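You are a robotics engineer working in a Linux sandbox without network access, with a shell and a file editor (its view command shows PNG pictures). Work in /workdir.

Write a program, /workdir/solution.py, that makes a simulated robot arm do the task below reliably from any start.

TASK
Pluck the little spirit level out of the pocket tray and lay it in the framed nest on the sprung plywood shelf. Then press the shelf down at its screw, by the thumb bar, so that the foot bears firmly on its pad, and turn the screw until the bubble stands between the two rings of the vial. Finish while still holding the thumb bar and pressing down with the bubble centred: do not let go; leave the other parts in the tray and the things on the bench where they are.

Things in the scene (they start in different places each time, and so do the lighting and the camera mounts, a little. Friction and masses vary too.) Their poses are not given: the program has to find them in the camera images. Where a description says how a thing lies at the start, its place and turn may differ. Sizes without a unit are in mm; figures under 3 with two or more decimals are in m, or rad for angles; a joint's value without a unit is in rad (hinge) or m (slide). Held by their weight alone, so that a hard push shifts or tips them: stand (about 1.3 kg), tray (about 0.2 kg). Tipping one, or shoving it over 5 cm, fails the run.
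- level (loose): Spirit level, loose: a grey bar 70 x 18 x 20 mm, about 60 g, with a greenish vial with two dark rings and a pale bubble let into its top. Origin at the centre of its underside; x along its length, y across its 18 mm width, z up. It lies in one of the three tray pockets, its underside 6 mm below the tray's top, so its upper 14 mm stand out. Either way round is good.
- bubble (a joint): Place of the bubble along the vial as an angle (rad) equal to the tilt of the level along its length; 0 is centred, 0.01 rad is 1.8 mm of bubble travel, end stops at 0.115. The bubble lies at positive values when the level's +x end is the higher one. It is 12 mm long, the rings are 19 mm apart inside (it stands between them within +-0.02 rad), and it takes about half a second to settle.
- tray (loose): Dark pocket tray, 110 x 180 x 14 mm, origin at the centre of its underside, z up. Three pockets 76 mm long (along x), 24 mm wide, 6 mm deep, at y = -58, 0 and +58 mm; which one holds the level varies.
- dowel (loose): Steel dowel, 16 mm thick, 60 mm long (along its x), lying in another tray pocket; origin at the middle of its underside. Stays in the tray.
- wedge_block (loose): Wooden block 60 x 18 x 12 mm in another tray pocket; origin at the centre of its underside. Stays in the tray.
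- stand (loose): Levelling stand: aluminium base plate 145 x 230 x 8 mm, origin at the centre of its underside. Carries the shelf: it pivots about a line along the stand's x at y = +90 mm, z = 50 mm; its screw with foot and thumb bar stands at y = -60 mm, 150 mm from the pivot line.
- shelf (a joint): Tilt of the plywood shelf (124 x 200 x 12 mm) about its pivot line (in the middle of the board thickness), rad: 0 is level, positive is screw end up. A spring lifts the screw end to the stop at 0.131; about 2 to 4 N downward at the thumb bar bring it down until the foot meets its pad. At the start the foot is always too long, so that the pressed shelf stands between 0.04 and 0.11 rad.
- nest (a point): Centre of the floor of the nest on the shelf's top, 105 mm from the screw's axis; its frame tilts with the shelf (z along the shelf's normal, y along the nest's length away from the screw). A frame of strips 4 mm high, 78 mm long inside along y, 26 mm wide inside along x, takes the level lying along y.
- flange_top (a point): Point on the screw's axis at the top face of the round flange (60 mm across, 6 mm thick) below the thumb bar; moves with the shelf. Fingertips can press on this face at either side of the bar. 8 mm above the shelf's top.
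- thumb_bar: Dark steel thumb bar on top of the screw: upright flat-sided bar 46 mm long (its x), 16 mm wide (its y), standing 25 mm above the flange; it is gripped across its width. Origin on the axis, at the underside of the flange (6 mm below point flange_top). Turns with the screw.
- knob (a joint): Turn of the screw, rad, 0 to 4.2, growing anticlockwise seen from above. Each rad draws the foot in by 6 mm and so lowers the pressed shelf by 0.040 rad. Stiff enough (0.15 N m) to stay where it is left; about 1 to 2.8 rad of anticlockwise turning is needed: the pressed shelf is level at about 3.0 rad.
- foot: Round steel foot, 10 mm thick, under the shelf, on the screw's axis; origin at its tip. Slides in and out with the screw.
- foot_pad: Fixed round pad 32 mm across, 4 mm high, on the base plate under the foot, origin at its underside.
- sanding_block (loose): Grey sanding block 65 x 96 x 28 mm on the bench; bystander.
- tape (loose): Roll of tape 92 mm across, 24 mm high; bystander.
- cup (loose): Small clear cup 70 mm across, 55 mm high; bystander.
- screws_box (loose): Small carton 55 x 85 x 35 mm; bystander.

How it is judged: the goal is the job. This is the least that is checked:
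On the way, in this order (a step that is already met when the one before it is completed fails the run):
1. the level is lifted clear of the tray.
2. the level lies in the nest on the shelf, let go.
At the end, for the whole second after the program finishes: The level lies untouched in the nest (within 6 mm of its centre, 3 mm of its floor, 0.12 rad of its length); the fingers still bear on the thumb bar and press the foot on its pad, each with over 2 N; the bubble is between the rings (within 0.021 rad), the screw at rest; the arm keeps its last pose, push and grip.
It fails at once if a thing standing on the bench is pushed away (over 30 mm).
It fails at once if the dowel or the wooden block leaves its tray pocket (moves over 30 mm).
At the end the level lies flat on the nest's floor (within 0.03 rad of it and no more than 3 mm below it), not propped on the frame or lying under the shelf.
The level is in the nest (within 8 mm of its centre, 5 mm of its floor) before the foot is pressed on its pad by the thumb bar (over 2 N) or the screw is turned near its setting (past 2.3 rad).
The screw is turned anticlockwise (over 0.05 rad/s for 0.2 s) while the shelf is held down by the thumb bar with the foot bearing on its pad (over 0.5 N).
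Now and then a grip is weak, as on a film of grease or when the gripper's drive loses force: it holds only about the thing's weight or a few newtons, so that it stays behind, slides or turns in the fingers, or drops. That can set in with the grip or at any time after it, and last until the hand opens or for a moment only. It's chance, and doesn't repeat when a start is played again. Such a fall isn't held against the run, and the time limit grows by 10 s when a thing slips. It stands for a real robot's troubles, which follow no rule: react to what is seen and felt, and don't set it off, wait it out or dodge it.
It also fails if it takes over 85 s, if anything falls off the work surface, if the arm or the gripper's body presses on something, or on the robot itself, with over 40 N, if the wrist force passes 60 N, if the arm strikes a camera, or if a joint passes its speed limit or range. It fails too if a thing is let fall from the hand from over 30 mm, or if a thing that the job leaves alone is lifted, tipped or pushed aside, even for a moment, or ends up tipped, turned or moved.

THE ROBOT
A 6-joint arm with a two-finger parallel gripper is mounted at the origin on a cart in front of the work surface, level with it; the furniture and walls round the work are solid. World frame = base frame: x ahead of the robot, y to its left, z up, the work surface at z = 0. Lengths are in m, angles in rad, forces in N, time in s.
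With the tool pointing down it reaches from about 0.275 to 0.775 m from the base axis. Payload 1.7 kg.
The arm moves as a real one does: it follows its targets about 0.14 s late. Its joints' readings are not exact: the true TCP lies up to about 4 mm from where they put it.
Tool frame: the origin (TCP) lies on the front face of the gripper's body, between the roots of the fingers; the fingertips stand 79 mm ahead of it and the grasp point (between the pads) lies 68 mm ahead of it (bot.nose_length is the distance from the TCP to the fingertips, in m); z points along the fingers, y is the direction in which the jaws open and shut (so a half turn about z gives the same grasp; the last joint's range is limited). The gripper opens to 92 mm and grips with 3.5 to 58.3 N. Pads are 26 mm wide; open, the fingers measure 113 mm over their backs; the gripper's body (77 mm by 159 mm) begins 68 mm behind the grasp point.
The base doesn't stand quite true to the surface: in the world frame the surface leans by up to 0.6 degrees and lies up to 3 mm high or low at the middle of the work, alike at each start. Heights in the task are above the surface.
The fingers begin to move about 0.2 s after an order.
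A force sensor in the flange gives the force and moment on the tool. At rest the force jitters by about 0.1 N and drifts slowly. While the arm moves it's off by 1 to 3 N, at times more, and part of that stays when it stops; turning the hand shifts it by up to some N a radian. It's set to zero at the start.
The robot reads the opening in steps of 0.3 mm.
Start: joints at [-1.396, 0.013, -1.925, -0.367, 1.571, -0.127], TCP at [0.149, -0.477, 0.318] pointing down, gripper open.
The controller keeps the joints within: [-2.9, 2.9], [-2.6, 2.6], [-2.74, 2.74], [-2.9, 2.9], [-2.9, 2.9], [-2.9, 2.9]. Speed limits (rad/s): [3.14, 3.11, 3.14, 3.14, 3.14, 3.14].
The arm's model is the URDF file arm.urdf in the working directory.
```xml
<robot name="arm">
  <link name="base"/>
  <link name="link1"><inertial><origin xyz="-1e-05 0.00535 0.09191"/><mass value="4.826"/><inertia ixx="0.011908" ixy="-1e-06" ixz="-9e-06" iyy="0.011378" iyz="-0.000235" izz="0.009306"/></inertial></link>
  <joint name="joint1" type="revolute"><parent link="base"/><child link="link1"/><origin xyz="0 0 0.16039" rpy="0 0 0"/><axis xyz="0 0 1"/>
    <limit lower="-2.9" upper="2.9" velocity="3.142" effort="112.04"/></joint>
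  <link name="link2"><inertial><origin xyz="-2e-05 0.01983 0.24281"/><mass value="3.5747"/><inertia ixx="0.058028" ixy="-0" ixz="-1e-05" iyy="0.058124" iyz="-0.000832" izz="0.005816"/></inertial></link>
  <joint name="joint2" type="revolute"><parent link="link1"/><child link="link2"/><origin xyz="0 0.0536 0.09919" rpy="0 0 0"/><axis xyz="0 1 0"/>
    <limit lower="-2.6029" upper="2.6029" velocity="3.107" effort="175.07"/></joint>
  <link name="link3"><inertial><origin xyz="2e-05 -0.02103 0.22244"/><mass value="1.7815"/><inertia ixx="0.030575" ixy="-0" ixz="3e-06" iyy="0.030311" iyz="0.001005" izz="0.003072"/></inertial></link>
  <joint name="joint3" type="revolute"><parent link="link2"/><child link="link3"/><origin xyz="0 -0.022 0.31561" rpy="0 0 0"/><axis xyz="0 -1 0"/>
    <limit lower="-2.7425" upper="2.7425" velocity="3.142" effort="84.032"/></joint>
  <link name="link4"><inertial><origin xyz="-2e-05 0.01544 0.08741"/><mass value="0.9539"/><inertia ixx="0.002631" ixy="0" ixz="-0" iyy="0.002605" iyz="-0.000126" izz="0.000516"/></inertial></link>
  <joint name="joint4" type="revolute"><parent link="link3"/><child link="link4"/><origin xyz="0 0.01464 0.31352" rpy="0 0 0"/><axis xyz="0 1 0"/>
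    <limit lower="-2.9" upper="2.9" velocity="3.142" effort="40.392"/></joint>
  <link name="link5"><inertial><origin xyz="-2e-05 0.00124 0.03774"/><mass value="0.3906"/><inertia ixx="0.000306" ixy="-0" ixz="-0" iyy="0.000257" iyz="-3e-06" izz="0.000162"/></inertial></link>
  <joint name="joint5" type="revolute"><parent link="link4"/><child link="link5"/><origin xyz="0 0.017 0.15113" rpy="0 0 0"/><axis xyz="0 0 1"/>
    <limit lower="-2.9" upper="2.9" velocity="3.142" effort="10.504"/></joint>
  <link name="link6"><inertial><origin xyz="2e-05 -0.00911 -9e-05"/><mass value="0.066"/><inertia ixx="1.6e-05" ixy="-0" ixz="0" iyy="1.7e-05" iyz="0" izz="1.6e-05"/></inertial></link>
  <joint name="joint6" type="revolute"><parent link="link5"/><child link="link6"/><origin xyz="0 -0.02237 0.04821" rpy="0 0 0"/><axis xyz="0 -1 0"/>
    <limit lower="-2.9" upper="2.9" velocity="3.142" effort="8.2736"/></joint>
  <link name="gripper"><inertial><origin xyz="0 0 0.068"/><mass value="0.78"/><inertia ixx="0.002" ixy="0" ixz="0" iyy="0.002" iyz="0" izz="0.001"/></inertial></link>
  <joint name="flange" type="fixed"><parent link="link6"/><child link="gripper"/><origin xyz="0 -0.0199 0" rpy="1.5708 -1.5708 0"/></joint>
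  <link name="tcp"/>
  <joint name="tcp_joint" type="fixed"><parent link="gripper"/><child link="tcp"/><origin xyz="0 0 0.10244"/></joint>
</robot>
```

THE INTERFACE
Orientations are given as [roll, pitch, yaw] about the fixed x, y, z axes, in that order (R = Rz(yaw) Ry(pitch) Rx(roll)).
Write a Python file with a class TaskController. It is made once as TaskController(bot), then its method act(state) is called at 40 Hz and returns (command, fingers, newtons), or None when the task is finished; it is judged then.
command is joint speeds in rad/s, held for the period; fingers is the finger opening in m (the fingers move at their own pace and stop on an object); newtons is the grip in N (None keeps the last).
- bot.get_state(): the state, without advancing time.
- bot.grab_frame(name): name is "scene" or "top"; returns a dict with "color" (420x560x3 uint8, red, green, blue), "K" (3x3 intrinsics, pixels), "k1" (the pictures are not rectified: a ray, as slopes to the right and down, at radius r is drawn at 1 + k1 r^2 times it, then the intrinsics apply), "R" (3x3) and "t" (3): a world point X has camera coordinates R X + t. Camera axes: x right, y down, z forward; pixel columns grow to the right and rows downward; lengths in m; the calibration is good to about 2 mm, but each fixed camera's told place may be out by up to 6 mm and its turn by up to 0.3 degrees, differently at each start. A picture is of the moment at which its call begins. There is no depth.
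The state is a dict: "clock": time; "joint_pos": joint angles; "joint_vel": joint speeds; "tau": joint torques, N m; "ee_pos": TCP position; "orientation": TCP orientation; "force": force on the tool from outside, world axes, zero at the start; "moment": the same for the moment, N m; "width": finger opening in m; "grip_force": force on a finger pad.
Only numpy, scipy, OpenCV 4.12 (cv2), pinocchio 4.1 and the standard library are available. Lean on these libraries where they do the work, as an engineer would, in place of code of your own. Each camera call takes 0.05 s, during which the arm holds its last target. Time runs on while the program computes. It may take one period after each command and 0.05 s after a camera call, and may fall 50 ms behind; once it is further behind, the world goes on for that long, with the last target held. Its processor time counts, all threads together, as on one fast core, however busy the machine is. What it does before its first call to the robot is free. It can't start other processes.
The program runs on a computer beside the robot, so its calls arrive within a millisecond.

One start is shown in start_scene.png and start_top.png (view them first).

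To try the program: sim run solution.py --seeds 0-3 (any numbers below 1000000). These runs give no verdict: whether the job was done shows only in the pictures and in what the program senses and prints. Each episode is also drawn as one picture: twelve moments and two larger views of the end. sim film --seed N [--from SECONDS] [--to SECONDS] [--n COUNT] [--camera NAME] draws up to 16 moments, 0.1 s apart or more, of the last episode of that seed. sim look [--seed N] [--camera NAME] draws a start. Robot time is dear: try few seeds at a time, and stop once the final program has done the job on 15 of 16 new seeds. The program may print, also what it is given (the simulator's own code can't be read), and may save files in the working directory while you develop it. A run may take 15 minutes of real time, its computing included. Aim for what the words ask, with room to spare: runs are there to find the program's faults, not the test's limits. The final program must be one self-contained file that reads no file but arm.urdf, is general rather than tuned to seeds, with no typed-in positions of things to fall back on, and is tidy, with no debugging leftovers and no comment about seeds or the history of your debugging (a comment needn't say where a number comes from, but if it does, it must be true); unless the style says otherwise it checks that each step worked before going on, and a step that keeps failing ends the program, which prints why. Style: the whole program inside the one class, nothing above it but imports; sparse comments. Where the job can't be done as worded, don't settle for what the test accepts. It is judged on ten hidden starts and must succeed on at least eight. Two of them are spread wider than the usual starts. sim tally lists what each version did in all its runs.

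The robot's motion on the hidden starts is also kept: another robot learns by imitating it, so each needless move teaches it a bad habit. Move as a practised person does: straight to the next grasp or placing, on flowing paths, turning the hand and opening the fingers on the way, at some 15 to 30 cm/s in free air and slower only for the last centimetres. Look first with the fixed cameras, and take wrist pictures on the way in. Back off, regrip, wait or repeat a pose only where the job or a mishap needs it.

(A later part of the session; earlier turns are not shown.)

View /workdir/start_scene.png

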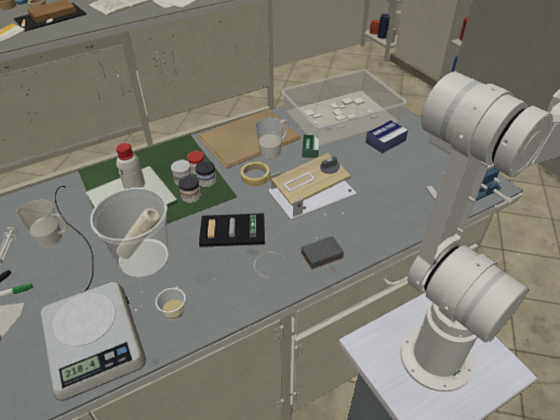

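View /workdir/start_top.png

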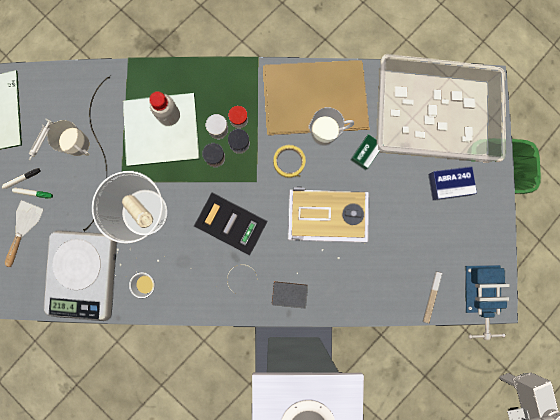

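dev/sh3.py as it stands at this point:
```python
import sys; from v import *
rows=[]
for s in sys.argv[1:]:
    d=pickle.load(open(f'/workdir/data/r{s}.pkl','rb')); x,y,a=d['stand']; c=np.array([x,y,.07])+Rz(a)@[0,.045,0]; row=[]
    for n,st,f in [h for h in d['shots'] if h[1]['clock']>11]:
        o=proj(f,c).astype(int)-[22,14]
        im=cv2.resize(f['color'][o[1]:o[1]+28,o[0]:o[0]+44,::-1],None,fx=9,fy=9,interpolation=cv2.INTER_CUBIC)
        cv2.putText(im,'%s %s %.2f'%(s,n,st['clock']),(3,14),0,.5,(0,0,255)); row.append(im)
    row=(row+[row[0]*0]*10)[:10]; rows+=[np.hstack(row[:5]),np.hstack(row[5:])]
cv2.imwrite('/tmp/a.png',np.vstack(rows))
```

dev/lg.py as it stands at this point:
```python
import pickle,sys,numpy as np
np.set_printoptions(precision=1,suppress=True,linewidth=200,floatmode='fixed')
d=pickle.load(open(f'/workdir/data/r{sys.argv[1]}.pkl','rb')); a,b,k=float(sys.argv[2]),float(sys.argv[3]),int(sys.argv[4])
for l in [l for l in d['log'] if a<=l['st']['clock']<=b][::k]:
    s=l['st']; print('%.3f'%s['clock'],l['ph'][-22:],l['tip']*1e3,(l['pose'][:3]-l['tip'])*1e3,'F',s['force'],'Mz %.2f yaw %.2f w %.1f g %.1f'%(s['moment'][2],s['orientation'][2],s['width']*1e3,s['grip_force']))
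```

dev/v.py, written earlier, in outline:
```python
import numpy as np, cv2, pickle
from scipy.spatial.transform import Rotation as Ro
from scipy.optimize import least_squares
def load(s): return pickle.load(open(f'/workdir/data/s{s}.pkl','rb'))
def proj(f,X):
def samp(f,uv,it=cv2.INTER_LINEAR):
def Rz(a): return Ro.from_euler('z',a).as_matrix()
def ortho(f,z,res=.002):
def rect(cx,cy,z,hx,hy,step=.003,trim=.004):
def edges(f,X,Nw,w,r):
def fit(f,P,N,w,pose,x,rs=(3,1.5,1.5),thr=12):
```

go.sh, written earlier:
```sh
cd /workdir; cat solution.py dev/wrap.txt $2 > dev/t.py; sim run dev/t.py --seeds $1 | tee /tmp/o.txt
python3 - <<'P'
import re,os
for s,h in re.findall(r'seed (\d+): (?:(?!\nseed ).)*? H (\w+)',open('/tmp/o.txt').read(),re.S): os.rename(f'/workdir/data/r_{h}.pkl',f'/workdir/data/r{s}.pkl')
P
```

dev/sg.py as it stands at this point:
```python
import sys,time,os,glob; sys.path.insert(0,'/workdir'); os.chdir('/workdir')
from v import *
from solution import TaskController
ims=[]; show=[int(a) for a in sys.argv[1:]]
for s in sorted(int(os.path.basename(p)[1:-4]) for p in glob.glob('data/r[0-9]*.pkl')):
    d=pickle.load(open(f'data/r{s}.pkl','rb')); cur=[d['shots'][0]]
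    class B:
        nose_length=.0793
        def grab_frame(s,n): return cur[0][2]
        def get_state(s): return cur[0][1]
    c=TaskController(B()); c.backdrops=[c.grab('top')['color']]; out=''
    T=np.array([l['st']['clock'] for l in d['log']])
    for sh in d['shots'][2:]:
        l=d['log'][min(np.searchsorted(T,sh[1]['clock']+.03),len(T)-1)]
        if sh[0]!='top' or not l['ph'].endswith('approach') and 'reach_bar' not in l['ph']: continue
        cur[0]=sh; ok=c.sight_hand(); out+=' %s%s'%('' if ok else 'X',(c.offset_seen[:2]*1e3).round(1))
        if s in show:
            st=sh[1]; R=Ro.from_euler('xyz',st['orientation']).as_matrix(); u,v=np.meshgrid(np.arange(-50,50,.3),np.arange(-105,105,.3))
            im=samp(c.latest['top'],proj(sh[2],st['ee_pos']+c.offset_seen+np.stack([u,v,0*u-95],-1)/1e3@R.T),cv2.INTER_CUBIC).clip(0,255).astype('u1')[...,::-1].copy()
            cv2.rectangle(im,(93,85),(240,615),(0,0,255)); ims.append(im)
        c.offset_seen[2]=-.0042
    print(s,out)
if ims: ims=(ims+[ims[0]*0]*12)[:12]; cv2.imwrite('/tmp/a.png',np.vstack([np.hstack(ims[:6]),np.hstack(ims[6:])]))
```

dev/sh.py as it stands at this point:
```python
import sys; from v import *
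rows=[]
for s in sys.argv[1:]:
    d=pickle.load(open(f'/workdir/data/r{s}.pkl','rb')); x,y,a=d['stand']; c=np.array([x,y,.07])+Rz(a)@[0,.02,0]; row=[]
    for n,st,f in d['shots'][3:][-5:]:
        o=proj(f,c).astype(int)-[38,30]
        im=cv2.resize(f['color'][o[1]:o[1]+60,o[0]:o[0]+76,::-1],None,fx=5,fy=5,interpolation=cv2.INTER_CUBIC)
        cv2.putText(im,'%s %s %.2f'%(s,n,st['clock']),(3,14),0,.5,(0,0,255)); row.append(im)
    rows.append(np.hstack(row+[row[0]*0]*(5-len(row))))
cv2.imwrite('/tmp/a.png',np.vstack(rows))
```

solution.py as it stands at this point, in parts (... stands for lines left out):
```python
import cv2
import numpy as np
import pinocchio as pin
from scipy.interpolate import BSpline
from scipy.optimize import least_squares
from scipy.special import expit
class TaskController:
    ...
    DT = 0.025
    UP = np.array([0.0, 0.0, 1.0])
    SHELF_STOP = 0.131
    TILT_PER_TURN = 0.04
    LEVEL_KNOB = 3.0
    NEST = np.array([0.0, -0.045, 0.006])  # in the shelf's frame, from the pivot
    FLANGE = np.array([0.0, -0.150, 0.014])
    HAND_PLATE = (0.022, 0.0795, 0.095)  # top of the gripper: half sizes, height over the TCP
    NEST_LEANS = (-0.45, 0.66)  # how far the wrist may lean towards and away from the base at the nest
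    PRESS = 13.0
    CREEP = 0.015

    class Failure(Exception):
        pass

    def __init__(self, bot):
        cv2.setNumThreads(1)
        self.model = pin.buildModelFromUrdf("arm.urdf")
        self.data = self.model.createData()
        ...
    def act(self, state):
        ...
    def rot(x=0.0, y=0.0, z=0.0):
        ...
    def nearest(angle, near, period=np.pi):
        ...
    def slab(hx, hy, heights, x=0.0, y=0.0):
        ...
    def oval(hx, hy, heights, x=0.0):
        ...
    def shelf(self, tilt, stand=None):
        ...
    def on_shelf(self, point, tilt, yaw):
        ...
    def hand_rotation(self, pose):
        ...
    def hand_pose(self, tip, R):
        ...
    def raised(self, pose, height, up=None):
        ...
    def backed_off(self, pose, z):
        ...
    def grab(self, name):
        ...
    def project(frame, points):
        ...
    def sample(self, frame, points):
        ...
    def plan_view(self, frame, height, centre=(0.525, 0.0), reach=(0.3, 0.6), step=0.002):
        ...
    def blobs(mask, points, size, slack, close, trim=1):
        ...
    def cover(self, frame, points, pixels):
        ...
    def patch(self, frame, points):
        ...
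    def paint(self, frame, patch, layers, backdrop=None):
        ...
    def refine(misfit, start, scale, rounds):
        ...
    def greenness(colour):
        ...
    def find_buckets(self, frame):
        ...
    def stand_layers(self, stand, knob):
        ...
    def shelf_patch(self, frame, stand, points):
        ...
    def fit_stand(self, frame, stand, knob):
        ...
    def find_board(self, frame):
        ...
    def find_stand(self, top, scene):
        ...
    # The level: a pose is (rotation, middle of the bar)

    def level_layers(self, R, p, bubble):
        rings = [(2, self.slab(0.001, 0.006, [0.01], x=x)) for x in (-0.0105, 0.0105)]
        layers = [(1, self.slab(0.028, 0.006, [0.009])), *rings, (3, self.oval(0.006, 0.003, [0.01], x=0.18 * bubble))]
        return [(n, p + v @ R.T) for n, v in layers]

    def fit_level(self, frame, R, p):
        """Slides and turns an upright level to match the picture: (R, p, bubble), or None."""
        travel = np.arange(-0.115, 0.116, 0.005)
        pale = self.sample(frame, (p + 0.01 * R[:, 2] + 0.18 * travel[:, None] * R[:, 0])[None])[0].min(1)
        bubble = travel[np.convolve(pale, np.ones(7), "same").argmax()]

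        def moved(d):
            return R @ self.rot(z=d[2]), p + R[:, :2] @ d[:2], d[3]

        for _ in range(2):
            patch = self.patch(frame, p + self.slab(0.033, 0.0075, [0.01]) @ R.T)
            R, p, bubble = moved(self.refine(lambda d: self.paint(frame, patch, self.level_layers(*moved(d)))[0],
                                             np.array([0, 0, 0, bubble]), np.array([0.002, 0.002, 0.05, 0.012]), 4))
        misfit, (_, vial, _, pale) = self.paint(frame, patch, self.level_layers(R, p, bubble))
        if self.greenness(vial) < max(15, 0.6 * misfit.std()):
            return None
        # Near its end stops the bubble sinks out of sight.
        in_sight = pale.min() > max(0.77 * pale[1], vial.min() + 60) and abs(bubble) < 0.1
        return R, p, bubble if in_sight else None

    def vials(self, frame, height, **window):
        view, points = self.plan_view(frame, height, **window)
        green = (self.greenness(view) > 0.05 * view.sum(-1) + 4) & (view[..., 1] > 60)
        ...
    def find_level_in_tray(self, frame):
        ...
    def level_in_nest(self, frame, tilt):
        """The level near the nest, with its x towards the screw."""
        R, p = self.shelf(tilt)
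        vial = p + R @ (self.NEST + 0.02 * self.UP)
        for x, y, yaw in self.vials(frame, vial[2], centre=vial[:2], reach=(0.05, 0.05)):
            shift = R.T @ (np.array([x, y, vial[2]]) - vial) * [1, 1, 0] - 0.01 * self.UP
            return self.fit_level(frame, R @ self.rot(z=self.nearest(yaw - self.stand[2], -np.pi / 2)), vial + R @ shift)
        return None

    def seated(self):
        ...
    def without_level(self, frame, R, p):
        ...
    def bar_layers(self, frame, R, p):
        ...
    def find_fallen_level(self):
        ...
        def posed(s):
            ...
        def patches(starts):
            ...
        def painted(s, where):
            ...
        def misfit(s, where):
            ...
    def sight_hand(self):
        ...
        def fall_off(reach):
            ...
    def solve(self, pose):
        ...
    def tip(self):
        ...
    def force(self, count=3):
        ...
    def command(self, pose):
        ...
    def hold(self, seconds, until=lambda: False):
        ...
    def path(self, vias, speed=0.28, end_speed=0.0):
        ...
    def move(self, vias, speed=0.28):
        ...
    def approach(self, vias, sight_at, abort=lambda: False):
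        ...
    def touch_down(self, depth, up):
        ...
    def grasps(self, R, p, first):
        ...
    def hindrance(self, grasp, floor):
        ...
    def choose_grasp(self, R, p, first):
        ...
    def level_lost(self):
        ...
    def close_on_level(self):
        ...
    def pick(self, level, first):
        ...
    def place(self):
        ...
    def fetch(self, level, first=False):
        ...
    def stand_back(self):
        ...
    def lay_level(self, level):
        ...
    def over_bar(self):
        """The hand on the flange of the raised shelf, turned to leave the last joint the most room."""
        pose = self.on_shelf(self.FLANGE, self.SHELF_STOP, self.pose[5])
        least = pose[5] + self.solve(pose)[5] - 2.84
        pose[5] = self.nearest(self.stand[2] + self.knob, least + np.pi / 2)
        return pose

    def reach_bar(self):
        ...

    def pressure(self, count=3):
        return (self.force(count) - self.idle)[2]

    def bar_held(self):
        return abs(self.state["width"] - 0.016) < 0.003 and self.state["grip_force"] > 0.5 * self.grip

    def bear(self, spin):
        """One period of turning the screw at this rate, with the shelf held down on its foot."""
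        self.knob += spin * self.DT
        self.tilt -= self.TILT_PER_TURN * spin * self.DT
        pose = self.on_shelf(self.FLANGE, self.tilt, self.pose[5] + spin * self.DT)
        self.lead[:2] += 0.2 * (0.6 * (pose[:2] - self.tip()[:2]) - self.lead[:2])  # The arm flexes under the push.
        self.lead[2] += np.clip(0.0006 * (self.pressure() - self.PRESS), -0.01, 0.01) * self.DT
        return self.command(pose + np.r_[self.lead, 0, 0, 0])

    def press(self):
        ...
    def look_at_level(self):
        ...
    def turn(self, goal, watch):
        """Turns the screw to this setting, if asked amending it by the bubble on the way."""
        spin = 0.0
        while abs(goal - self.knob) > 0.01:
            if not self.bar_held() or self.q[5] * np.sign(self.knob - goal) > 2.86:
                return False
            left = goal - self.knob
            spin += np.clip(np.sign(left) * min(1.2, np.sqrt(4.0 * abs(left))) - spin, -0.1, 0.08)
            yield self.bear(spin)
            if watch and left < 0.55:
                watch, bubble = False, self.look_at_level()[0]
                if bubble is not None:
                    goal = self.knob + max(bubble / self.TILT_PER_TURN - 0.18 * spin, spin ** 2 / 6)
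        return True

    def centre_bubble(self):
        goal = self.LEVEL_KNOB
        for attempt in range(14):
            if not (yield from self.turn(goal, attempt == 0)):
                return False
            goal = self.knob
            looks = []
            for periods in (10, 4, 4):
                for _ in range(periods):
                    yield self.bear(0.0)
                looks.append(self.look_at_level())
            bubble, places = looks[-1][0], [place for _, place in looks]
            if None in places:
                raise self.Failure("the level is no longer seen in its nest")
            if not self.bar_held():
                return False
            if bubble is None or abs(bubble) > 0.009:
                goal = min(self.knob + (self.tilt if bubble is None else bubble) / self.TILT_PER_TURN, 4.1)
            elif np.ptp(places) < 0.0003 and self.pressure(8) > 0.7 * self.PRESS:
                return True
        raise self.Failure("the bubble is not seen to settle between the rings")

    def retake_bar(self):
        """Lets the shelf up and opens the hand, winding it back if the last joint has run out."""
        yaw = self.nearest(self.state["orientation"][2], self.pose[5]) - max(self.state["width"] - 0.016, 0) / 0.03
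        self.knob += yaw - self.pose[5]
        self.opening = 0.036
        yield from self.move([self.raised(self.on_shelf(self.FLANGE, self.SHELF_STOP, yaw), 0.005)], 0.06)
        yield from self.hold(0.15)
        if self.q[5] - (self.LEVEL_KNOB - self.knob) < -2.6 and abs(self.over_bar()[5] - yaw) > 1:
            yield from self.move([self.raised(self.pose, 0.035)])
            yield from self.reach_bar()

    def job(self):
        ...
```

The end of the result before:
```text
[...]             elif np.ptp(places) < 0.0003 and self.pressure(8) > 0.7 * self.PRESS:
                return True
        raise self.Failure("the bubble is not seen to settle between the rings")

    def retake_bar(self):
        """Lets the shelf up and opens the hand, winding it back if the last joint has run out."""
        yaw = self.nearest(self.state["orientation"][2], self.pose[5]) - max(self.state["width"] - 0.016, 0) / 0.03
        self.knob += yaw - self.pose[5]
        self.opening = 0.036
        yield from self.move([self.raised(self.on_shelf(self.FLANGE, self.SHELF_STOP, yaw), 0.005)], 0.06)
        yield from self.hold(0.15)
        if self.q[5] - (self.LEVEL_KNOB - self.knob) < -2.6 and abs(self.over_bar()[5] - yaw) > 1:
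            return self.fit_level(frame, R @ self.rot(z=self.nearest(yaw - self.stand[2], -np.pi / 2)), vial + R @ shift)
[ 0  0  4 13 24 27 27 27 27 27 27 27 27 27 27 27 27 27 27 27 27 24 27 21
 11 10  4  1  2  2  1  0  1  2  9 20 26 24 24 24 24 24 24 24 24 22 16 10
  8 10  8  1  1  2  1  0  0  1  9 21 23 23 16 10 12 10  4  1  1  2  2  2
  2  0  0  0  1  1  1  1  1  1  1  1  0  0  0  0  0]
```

```bash
cd /workdir; python3 - <<'E'
s=open('solution.py').read()
def rep(a,b):
    global s
    assert s.count(a)==1,a
    s=s.replace(a,b)
rep('''        while abs(goal - self.knob) > 0.01:
            if not self.bar_held() or self.q[5] * np.sign(self.knob - goal) > 2.86:
                return False
            left = goal - self.knob
''','''        while abs(left := min(goal - self.knob, self.wrist_room())) > 0.01:
            if not self.bar_held():
                return False
''')
rep("if watch and left < 0.55:","if watch and goal - self.knob < 0.55:")
rep('''    def bear(self''','''    def wrist_room(self):
        return self.q[5] + self.WRIST_LIMIT

    def bear(self''')
rep("self.solve(pose)[5] - 2.84","self.solve(pose)[5] - self.WRIST_LIMIT")
rep("    CREEP = 0.015\n","    CREEP = 0.015\n    WRIST_LIMIT = 2.84\n")
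rep('''4.1)
            elif np.ptp''','''4.1)
                if goal > self.knob and self.wrist_room() < 0.05:
                    return False
            elif np.ptp''')
rep("if self.q[5] - (self.LEVEL_KNOB - self.knob) < -2.6 and abs(self.over_bar()[5] - yaw) > 1:",
    "if self.wrist_room() < max(self.LEVEL_KNOB - self.knob, 0.2):")
rep('''            return self.fit_level(frame, R @ self.rot(z=self.nearest(yaw - self.stand[2], -np.pi / 2)), vial + R @ shift)
''','''            along = self.nearest(yaw - self.stand[2], -np.pi / 2)
            return self.fit_level(frame, R @ self.rot(z=along), vial + R @ shift)
''')
rep("Turns the screw to this setting, if asked amending it by the bubble on the way.","Turns the screw towards this setting; with `watch`, amends it by the bubble on the way.")
open('solution.py','w').write(s)
E
bash dev/go.sh 30-31 dev/drop.txt | grep -v -e drawn -e sight; bash dev/go.sh 8 dev/bar.txt | grep -v -e drawn -e sight
```

```text
seed 30: ran (26.14 s, 0.32 s of it while the program computed)
  peaks (forces smoothed over 0.04 s; joint_speed as a share of its limit): {'wrist_N': 20.74, 'joint_speed': 0.59}
  printed:
    drop at 5.3167
    11.77 nest none
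    The level is not in its nest; fetching it again.
    11.94 fallen [0.4724 0.1241 0.009 ] x [-0.93  0.38  0.01] z [ 0.01 -0.01  1.  ]
    11.94 grasp {'pose': [0.472, 0.124, 0.005, 0.005, 0.013, -1.956], 'width': 0.07, 'opening': 0.088, 'rise': -0.004, 'lean': -0.0, 'roll': 0.0, 'cost': 0.941}
    21.29 nest [-2.3 -1.2] yaw -0.021 bubble None tilt 0.131 knob 1.28
    23.57 nest [-1.9 -0.6] yaw 0.034 bubble 0.0315 tilt 0.031 knob 2.45
    24.54 nest [-2.  -1.1] yaw 0.017 bubble -0.0029 tilt 0.009 knob 3.02
    24.69 nest [-1.9 -1.2] yaw 0.019 bubble -0.0053 tilt 0.009 knob 3.02
    24.84 nest [-1.9 -1.2] yaw 0.020 bubble -0.0056 tilt 0.009 knob 3.02
    Done: the bubble is between the rings and the shelf is held down.
    24.84 end maxF 22.0 F [-2.5 -7.5 12.6] w 0.0158 g 34.9 H 847b7d
seed 31: ran (30.37 s, 0.27 s of it while the program computed)
  peaks (forces smoothed over 0.04 s; joint_speed as a share of its limit): {'wrist_N': 16.08, 'joint_speed': 0.38}
  printed:
    drop at 4.8167
    7.57 nest none
    The level is not in its nest; fetching it again.
    7.65 fallen [0.5177 0.0849 0.0159] x [-1.    0.1  -0.02] z [-0.02  0.    1.  ]
    7.65 grasp {'pose': [0.518, 0.085, 0.012, -0.002, -0.023, -0.095], 'width': 0.018, 'opening': 0.034, 'shift': 0, 'cost': 0.054}
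    15.90 nest [-3.   1.3] yaw 0.039 bubble None tilt 0.131 knob 1.28
    18.43 nest [-3.   1.3] yaw 0.039 bubble None tilt 0.131 knob 1.28
    The level is not in its nest; fetching it again.
    18.49 fallen [ 0.6257 -0.1528  0.0743] x [-0.02  0.99 -0.12] z [0.   0.12 0.99]
    18.49 grasp {'pose': [0.626, -0.153, 0.07, -0.123, -0.002, -1.554], 'width': 0.018, 'opening': 0.034, 'shift': 0, 'cost': 1.385}
    25.62 nest [-1.5 -1. ] yaw -0.051 bubble None tilt 0.131 knob 1.28
    27.89 nest [-2.  -1.2] yaw 0.084 bubble 0.0274 tilt 0.033 knob 2.45
    28.77 nest [-1.6 -1.2] yaw 0.086 bubble -0.0008 tilt 0.014 knob 2.92
    28.92 nest [-1.6 -1. ] yaw 0.082 bubble -0.0 tilt 0.014 knob 2.92
    29.07 nest [-1.6 -1.2] yaw 0.084 bubble -0.0025 tilt 0.014 knob 2.92
    Done: the bubble is between the rings and the shelf is held down.
    29.07 end maxF 17.4 F [-2.9 -5.1 12.5] w 0.0158 g 35.0 H ab9dae
2 run
seed 8: ran (21.71 s, 0.13 s of it while the program computed)
  peaks (forces smoothed over 0.04 s; joint_speed as a share of its limit): {'wrist_N': 19.31, 'joint_speed': 0.63}
  printed:
    forced far branch
    10.71 nest [-0.5 -0.5] yaw -0.011 bubble None tilt 0.131 knob 0.59
    13.46 nest [-0.9  0.4] yaw -0.021 bubble 0.0282 tilt 0.045 knob 2.14
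    13.61 nest [-0.9  0.4] yaw -0.019 bubble 0.0265 tilt 0.045 knob 2.14
    13.76 nest [-0.9  0.5] yaw -0.019 bubble 0.0266 tilt 0.045 knob 2.14
    Taking a new hold of the thumb bar.
    19.31 nest [-0.2  1. ] yaw -0.009 bubble 0.0239 tilt 0.032 knob 2.47
    20.11 nest [-0.2  1. ] yaw -0.011 bubble 0.006 tilt 0.017 knob 2.84
    20.26 nest [-0.2  1. ] yaw -0.011 bubble 0.0034 tilt 0.017 knob 2.84
    20.41 nest [-0.2  1. ] yaw -0.011 bubble 0.0033 tilt 0.017 knob 2.84
    Done: the bubble is between the rings and the shelf is held down.
    20.41 end maxF 20.7 F [ 5.3 -5.5 12.6] w 0.0158 g 35.1 H bdfe85
1 run
```

```bash
cd /workdir/dev; sed -i 's/\[:10\]; rows/[-10:] if 0 else (row[-10:]+[row[0]*0]*10)[:10]; rows/' sh3.py; python3 sh3.py 31 30; python3 lg.py 31 23.4 24.6 2
```

View /tmp/a.png

```text
23.417 fetch/place/touch_down [ 629.8 -150.6   83.4] [-0.9 -3.5 -7.0] F [ 0.1 -0.2 -1.4] Mz 0.00 yaw -1.59 w 18.0 g 24.6
23.467 fetch/place/touch_down [ 629.6 -151.1   79.7] [-0.6 -3.1 -4.1] F [ 0.3 -0.3 -1.7] Mz -0.00 yaw -1.59 w 18.0 g 24.6
23.517 fetch/place/touch_down [ 629.5 -151.8   77.7] [-0.6 -2.5 -2.8] F [ 0.6 -0.4 -1.2] Mz -0.01 yaw -1.59 w 18.0 g 24.6
23.567 fetch/place/touch_down [ 629.6 -152.5   76.9] [-0.7 -1.9 -2.8] F [ 0.0 -0.6 -0.6] Mz -0.01 yaw -1.59 w 18.0 g 24.6
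23.617 fetch/place/touch_down [ 629.9 -153.1   76.7] [-0.9 -1.4 -3.4] F [ 0.3 -0.1 -0.6] Mz -0.00 yaw -1.59 w 18.0 g 24.6
23.667 fetch/place/touch_down [ 630.1 -153.7   76.5] [-1.1 -1.0 -3.9] F [ 0.2 -0.1 -1.0] Mz -0.00 yaw -1.59 w 18.0 g 24.6
23.717 fetch/place/touch_down [ 630.1 -154.0   76.1] [-1.1 -0.7 -4.2] F [ 0.2 -0.4 -0.9] Mz -0.02 yaw -1.59 w 18.0 g 24.6
23.767 fetch/place/touch_down [ 630.0 -154.3   75.2] [-1.0 -0.5 -4.1] F [ 0.0  0.0 -0.4] Mz -0.00 yaw -1.59 w 18.0 g 24.6
23.817 fetch/place/touch_down [ 629.8 -154.5   74.2] [-0.9 -0.4 -3.9] F [-0.2  0.0 -0.8] Mz -0.01 yaw -1.59 w 18.0 g 24.6
23.867 fetch/place/touch_down [ 629.6 -154.7   73.2] [-0.7 -0.4 -3.5] F [ 0.2  0.3 -0.4] Mz 0.01 yaw -1.59 w 18.0 g 24.6
23.917 fetch/place/touch_down [ 629.5 -154.8   72.2] [-0.6 -0.3 -3.3] F [ 0.5  0.2 -1.0] Mz -0.01 yaw -1.59 w 18.0 g 24.6
23.967 fetch/place/touch_down [ 629.4 -155.0   71.3] [-0.5 -0.3 -3.1] F [ 0.2 -0.4 -0.1] Mz 0.00 yaw -1.59 w 18.0 g 24.6
24.017 level/fetch/place/hold [ 629.8 -155.2   71.0] [-0.8  0.3  0.0] F [-2.4  1.7  7.2] Mz -0.09 yaw -1.59 w 18.0 g 24.6
24.067 level/fetch/place/hold [ 630.0 -155.3   70.9] [-1.1  0.4  0.1] F [-2.2  1.1  7.1] Mz -0.08 yaw -1.59 w 18.0 g 24.6
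24.117 level/fetch/place/hold [ 630.0 -155.2   71.0] [-1.1  0.4  0.1] F [-2.6  1.5  7.6] Mz -0.09 yaw -1.59 w 18.0 g 24.6
24.167 level/fetch/place/hold [ 630.0 -155.2   71.0] [-1.1  0.4  0.1] F [-2.7  1.5  7.5] Mz -0.11 yaw -1.59 w 18.0 g 24.6
24.217 level/fetch/place/hold [ 629.9 -155.2   70.7] [-0.9  0.4  0.3] F [ 0.1 -0.2 -0.6] Mz -0.01 yaw -1.59 w 19.8 g 0.0
24.267 lay_level/reach_bar [ 629.6 -155.1   70.5] [-0.6  0.4  1.3] F [ 0.5 -0.1 -0.3] Mz -0.02 yaw -1.59 w 28.4 g 0.0
24.317 lay_level/reach_bar [ 629.3 -155.1   70.2] [-0.4  0.5  3.1] F [ 0.8 -0.0 -0.3] Mz -0.00 yaw -1.59 w 33.4 g 0.0
24.367 lay_level/reach_bar [ 629.1 -155.0   70.0] [-0.1  0.8  7.3] F [ 0.4 -0.2  0.2] Mz 0.00 yaw -1.59 w 35.0 g 0.0
24.417 lay_level/reach_bar [ 628.6 -154.8   69.9] [ 0.3  1.0 13.3] F [ 1.1  0.2 -0.5] Mz -0.01 yaw -1.59 w 35.6 g 0.0
24.467 lay_level/reach_bar [ 628.0 -154.6   71.1] [ 1.0  0.7 20.0] F [ 0.2  0.1 -0.4] Mz -0.01 yaw -1.59 w 35.9 g 0.0
24.517 lay_level/reach_bar [ 627.3 -154.4   74.2] [ 1.7 -0.8 26.8] F [ 0.3 -0.4 -1.2] Mz -0.01 yaw -1.59 w 35.9 g 0.0
24.567 lay_level/reach_bar [ 626.5 -154.2   79.5] [ 2.3 -4.5 32.3] F [ 0.2 -0.2 -1.3] Mz -0.00 yaw -1.59 w 35.9 g 0.0
```

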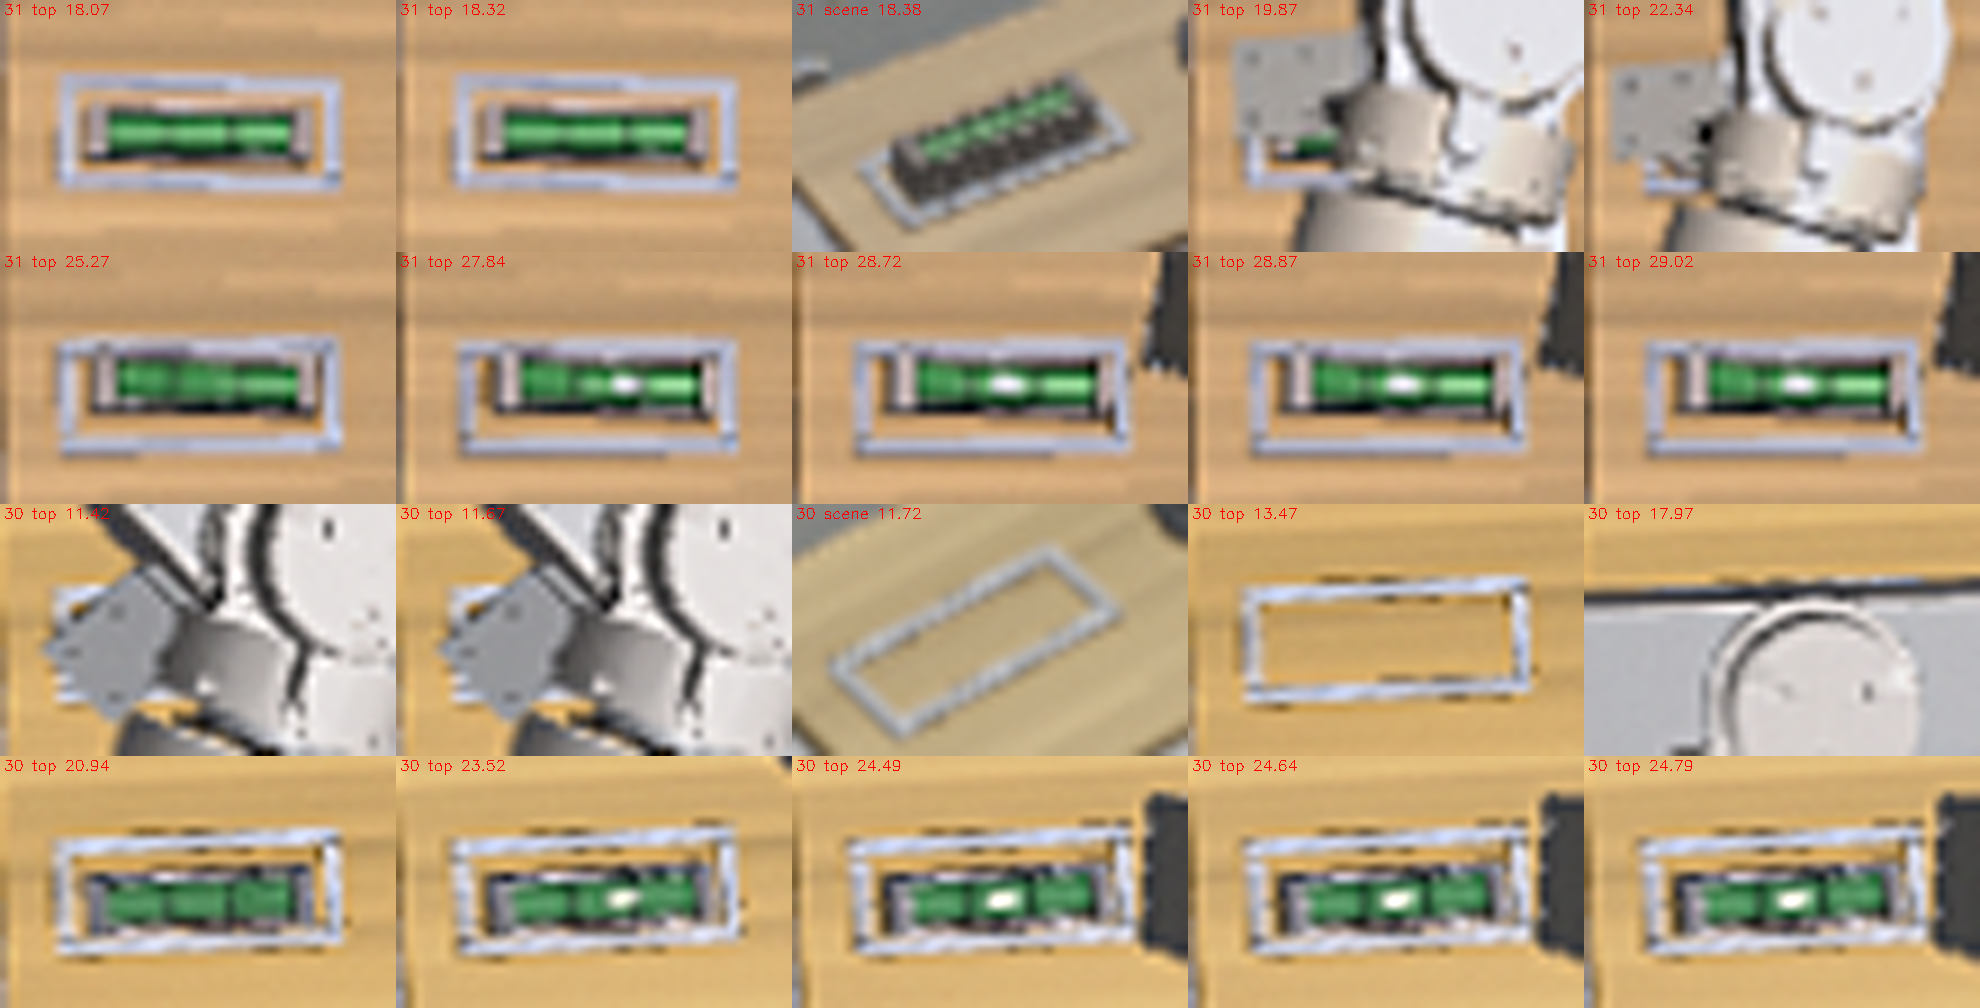

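```bash
cd /workdir; cp solution.py dev/old.py; python3 - <<'E'
s=open('solution.py').read()
i=s.index("    def fit_level("); j=s.index("        misfit, (_, vial, _, pale)")
s=s[:i]+'''    def fit_level(self, frame, R, p):
        """Slides and turns an upright level to match the picture: (R, p, bubble), or None."""
        u, v = np.meshgrid(np.arange(-24, 25) / 1000, np.arange(-11, 12) / 1000)
        for _ in range(2):  # The vial's green gives its centre line; its shading would mislead.
            green = self.greenness(self.sample(frame, p + np.stack([u, v, 0 * u + 0.009], -1) @ R.T))
            weight = np.sqrt((green - 0.15 * green.max()).clip(0) + 1e-9)
            slope, aside = np.polyfit(u.ravel(), v.ravel(), 1, w=weight.ravel())
            R, p = R @ self.rot(z=slope), p + aside * R[:, 1]
        travel = np.arange(-0.115, 0.116, 0.005)
        pale = self.sample(frame, (p + 0.01 * R[:, 2] + 0.18 * travel[:, None] * R[:, 0])[None])[0].min(1)
        bubble = travel[np.convolve(pale, np.ones(7), "same").argmax()]
        for _ in range(2):
            patch = self.patch(frame, p + self.slab(0.033, 0.0075, [0.01]) @ R.T)
            along, bubble = self.refine(
                lambda d: self.paint(frame, patch, self.level_layers(R, p + d[0] * R[:, 0], d[1]))[0],
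                np.array([0, bubble]), np.array([0.002, 0.012]), 4)
            p = p + along * R[:, 0]
'''+s[j:]
open('solution.py','w').write(s)
E
cat > dev/cmp.py <<'E'
import sys,time,os,glob; sys.path.insert(0,'/workdir'); os.chdir('/workdir')
from v import *
import solution, old
A={0:[],1:[]}
for s in sorted(int(os.path.basename(p)[1:-4]) for p in glob.glob('data/r[0-9]*.pkl')):
    d=pickle.load(open(f'data/r{s}.pkl','rb')); T=np.array([l['st']['clock'] for l in d['log']]); out=''
    ph=lambda sh:d['log'][min(np.searchsorted(T,sh[1]['clock']+.03),len(T)-1)]['ph']
    seat=[sh for sh in d['shots'] if sh[0]=='top' and 'reach_bar' in ph(sh) and 'retake' not in ph(sh)]
    last=[sh for sh in d['shots'] if sh[0]=='top'][-1]
    for k,M in enumerate((old,solution)):
        cur=[d['shots'][0]]
        class B:
            nose_length=.0793
            def grab_frame(s,n): return cur[0][2]
        c=M.TaskController(B()); L=c.find_level_in_tray(c.grab('top')); c.stand=d['stand']; row=[]
        for sh,tilt in ((seat[-1],.131),(last,0.)):
            cur[0]=sh; r=c.level_in_nest(c.grab('top'),tilt); R,p=c.shelf(tilt)
            row+=[*((R.T@(r[1]-p)-c.NEST)*1e3)[:2],(R.T@r[0])[0,0]*100]
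        row+=[r[2]*1e3,*(L[1][:2]*1e3)]; A[k].append(row); out+=' | '+' '.join('%5.1f'%x for x in row)
    print('%2d'%s,out)
for k in A: print(np.mean(A[k],0)[:7].round(1),np.std(A[k],0)[:7].round(1))
E
cd dev; python3 cmp.py
```

```text
 0  |  -0.9   0.8  -0.6  -0.4   1.7  -2.0  -0.4 575.7 274.0 |  -0.9   0.8  -0.6  -0.5   1.7  -1.1  -0.2 575.6 273.6
 1  |   0.3  -1.3  -1.3   0.6  -0.5   2.3   2.6 523.9 168.9 |   0.3  -1.3  -0.3   0.9  -0.6   1.0   2.4 523.7 168.6
 2  |  -1.4   0.1  -1.2  -1.6   1.5  -0.0  -1.2 555.3 151.5 |  -1.9   0.0  -0.1  -2.1   1.4  -1.7  -2.1 555.5 151.9
 3  |  -1.3  -1.8   0.9  -1.6  -3.2   0.6   3.9 531.3 292.8 |  -1.7  -1.8   0.5  -1.9  -3.3   0.7   3.3 531.3 292.1
 4  |  -0.6  -1.1  -0.1   0.1  -2.2  -1.8  -0.5 430.9 156.8 |  -0.9  -1.1  -0.7   0.0  -2.2  -1.4  -0.2 431.2 157.0
 5  |  -0.9  -0.5  -1.7   0.0  -1.8  -1.4   2.3 421.4 174.7 |  -1.0  -0.5  -0.8  -0.2  -1.7  -0.2   2.9 421.3 174.3
 6  |  -0.0   0.6   1.5   0.7  -1.6   1.8   1.9 462.8 129.9 |   0.2   0.7  -0.4   1.0  -1.7   1.6   1.7 462.8 129.9
 7  |  -0.2  -0.1  -1.4   0.9  -2.4   2.4   6.5 504.4 332.8 |  -0.2  -0.1   0.2   0.9  -2.4   1.0   6.2 504.6 332.6
 8  |  -0.5  -0.5  -1.1  -0.2   1.3  -1.1   3.2 550.5 273.4 |  -0.5  -0.5  -0.2  -0.3   1.3  -0.6   2.9 550.3 273.1
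 9  |  -0.8  -0.4   2.0   0.0  -3.5  -1.8   4.7 589.4 208.6 |  -0.7  -0.5   0.2   0.1  -3.5  -1.3   4.7 589.4 208.7
10  |  -1.4  -1.5   0.6  -1.0  -2.3   1.2   5.8 482.2 117.4 |  -1.6  -1.5  -0.7  -1.2  -2.3   0.1   6.2 482.3 117.5
11  |  -1.1  -2.2   0.8  -0.6  -2.6  -1.1  -1.9 486.6 180.0 |  -0.8  -2.1   0.9  -0.5  -2.7  -0.8  -3.0 486.7 180.2
12  |  -1.5  -0.9   0.6  -2.6   0.4  -2.3  -0.6 430.0 278.1 |  -1.4  -0.9  -0.3  -2.6   0.5  -1.1  -0.5 430.0 277.7
13  |  -1.1   2.6   0.2  -2.4   5.0  -1.2   2.2 400.0 227.2 |  -1.4   2.7   0.1  -2.5   5.1   0.5   2.5 400.0 226.8
14  |  -0.2  -0.8  -0.0  -0.3   0.2   0.7   6.1 449.0 310.9 |  -0.4  -0.8  -0.1  -0.5   0.2   0.5   6.7 449.2 310.6
15  |  -1.4  -0.2  -0.1  -0.9  -0.6   0.5  -2.8 490.6  88.6 |  -1.7  -0.3   0.2  -1.2  -0.6   0.6  -3.9 490.7  88.6
16  |  -2.6  -2.6   1.1  -5.8  -0.5  -1.9  -3.8 503.1 293.0 |  -2.5  -2.5   0.9  -5.9  -0.7  -3.0  -5.0 503.4 292.9
17  |  -0.7   0.8  -0.4  -1.4   3.0   1.7   7.3 445.8 305.8 |  -1.0   0.8  -1.0  -1.3   2.3   0.4   3.8 446.0 305.5
18  |   3.3   1.1  -1.0   1.4   2.1   0.3   3.1 534.8 283.1 |   3.1   1.0  -0.1   1.2   2.2   0.3   2.8 534.9 282.6
19  |  -0.1  -1.3   0.6  -0.3  -0.2   1.4  -1.2 525.5 232.6 |  -0.3  -1.2   0.3  -0.3  -0.2   0.7  -1.1 525.6 232.4
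20  |  -1.5  -2.0  -3.7  -3.8  -0.4  -3.9   4.2 583.1 152.4 |  -2.1  -2.0  -0.7  -4.4  -0.6  -2.3   2.6 583.5 151.3
21  |  -2.0   0.7  -1.1  -2.6   2.4  -2.6   1.4 501.9 223.6 |  -1.9   0.7  -0.4  -2.7   2.4  -2.5   1.4 501.6 223.0
22  |   1.4  -0.8  -2.0   1.3   0.3  -1.3  -2.7 548.1 312.0 |   1.2  -0.8  -0.6   1.2   0.3  -1.6  -2.7 548.0 311.4
23  |  -1.2  -0.6  -0.4  -2.0   0.4   0.1   1.1 459.1 291.6 |  -1.4  -0.6  -0.7  -2.3   0.4  -0.0   1.7 459.2 291.6
24  |  -0.8  -0.7   2.6  -1.8   0.2   5.6  -0.5 499.8 148.0 |  -0.5  -0.5   4.1  -1.7   0.2   3.5  -0.6 500.1 148.0
25  |   0.2  -1.1  -1.5  -0.9  -1.2   1.1  -4.0 495.3 173.6 |   0.4  -1.1  -0.3  -0.4  -1.2   1.3  -3.9 495.4 173.5
26  |  -0.3  -1.4   0.0  -0.6  -0.9   1.0  -5.0 448.0 361.5 |  -0.6  -1.4  -0.5  -0.6  -1.1   0.1  -6.0 447.9 361.2
27  |   2.0  -1.6  -0.8  -2.0  -1.6  -4.9  -3.7 553.8 335.0 |   1.9  -1.6   0.4  -2.1  -1.6  -3.4  -3.6 553.5 334.3
30  |  -2.3  -1.2  -2.1  -1.9  -1.1   1.9  -5.9 490.2 172.1 |  -1.7  -0.9  -1.4  -1.7  -1.1   0.1  -5.8 489.9 171.6
31  |  -1.5  -1.0  -5.1  -1.5  -1.1   8.1  -3.2 518.9  85.0 |  -0.8  -0.8  -2.8  -0.9  -1.1  -1.2  -3.7 518.9  85.0
[-0.6 -0.6 -0.5 -1.  -0.3  0.1  0.6] [1.2 1.1 1.5 1.5 1.9 2.6 3.6]
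[-0.7 -0.6 -0.2 -1.1 -0.3 -0.3  0.3] [1.2 1.1 1.1 1.6 1.9 1.5 3.6]
```

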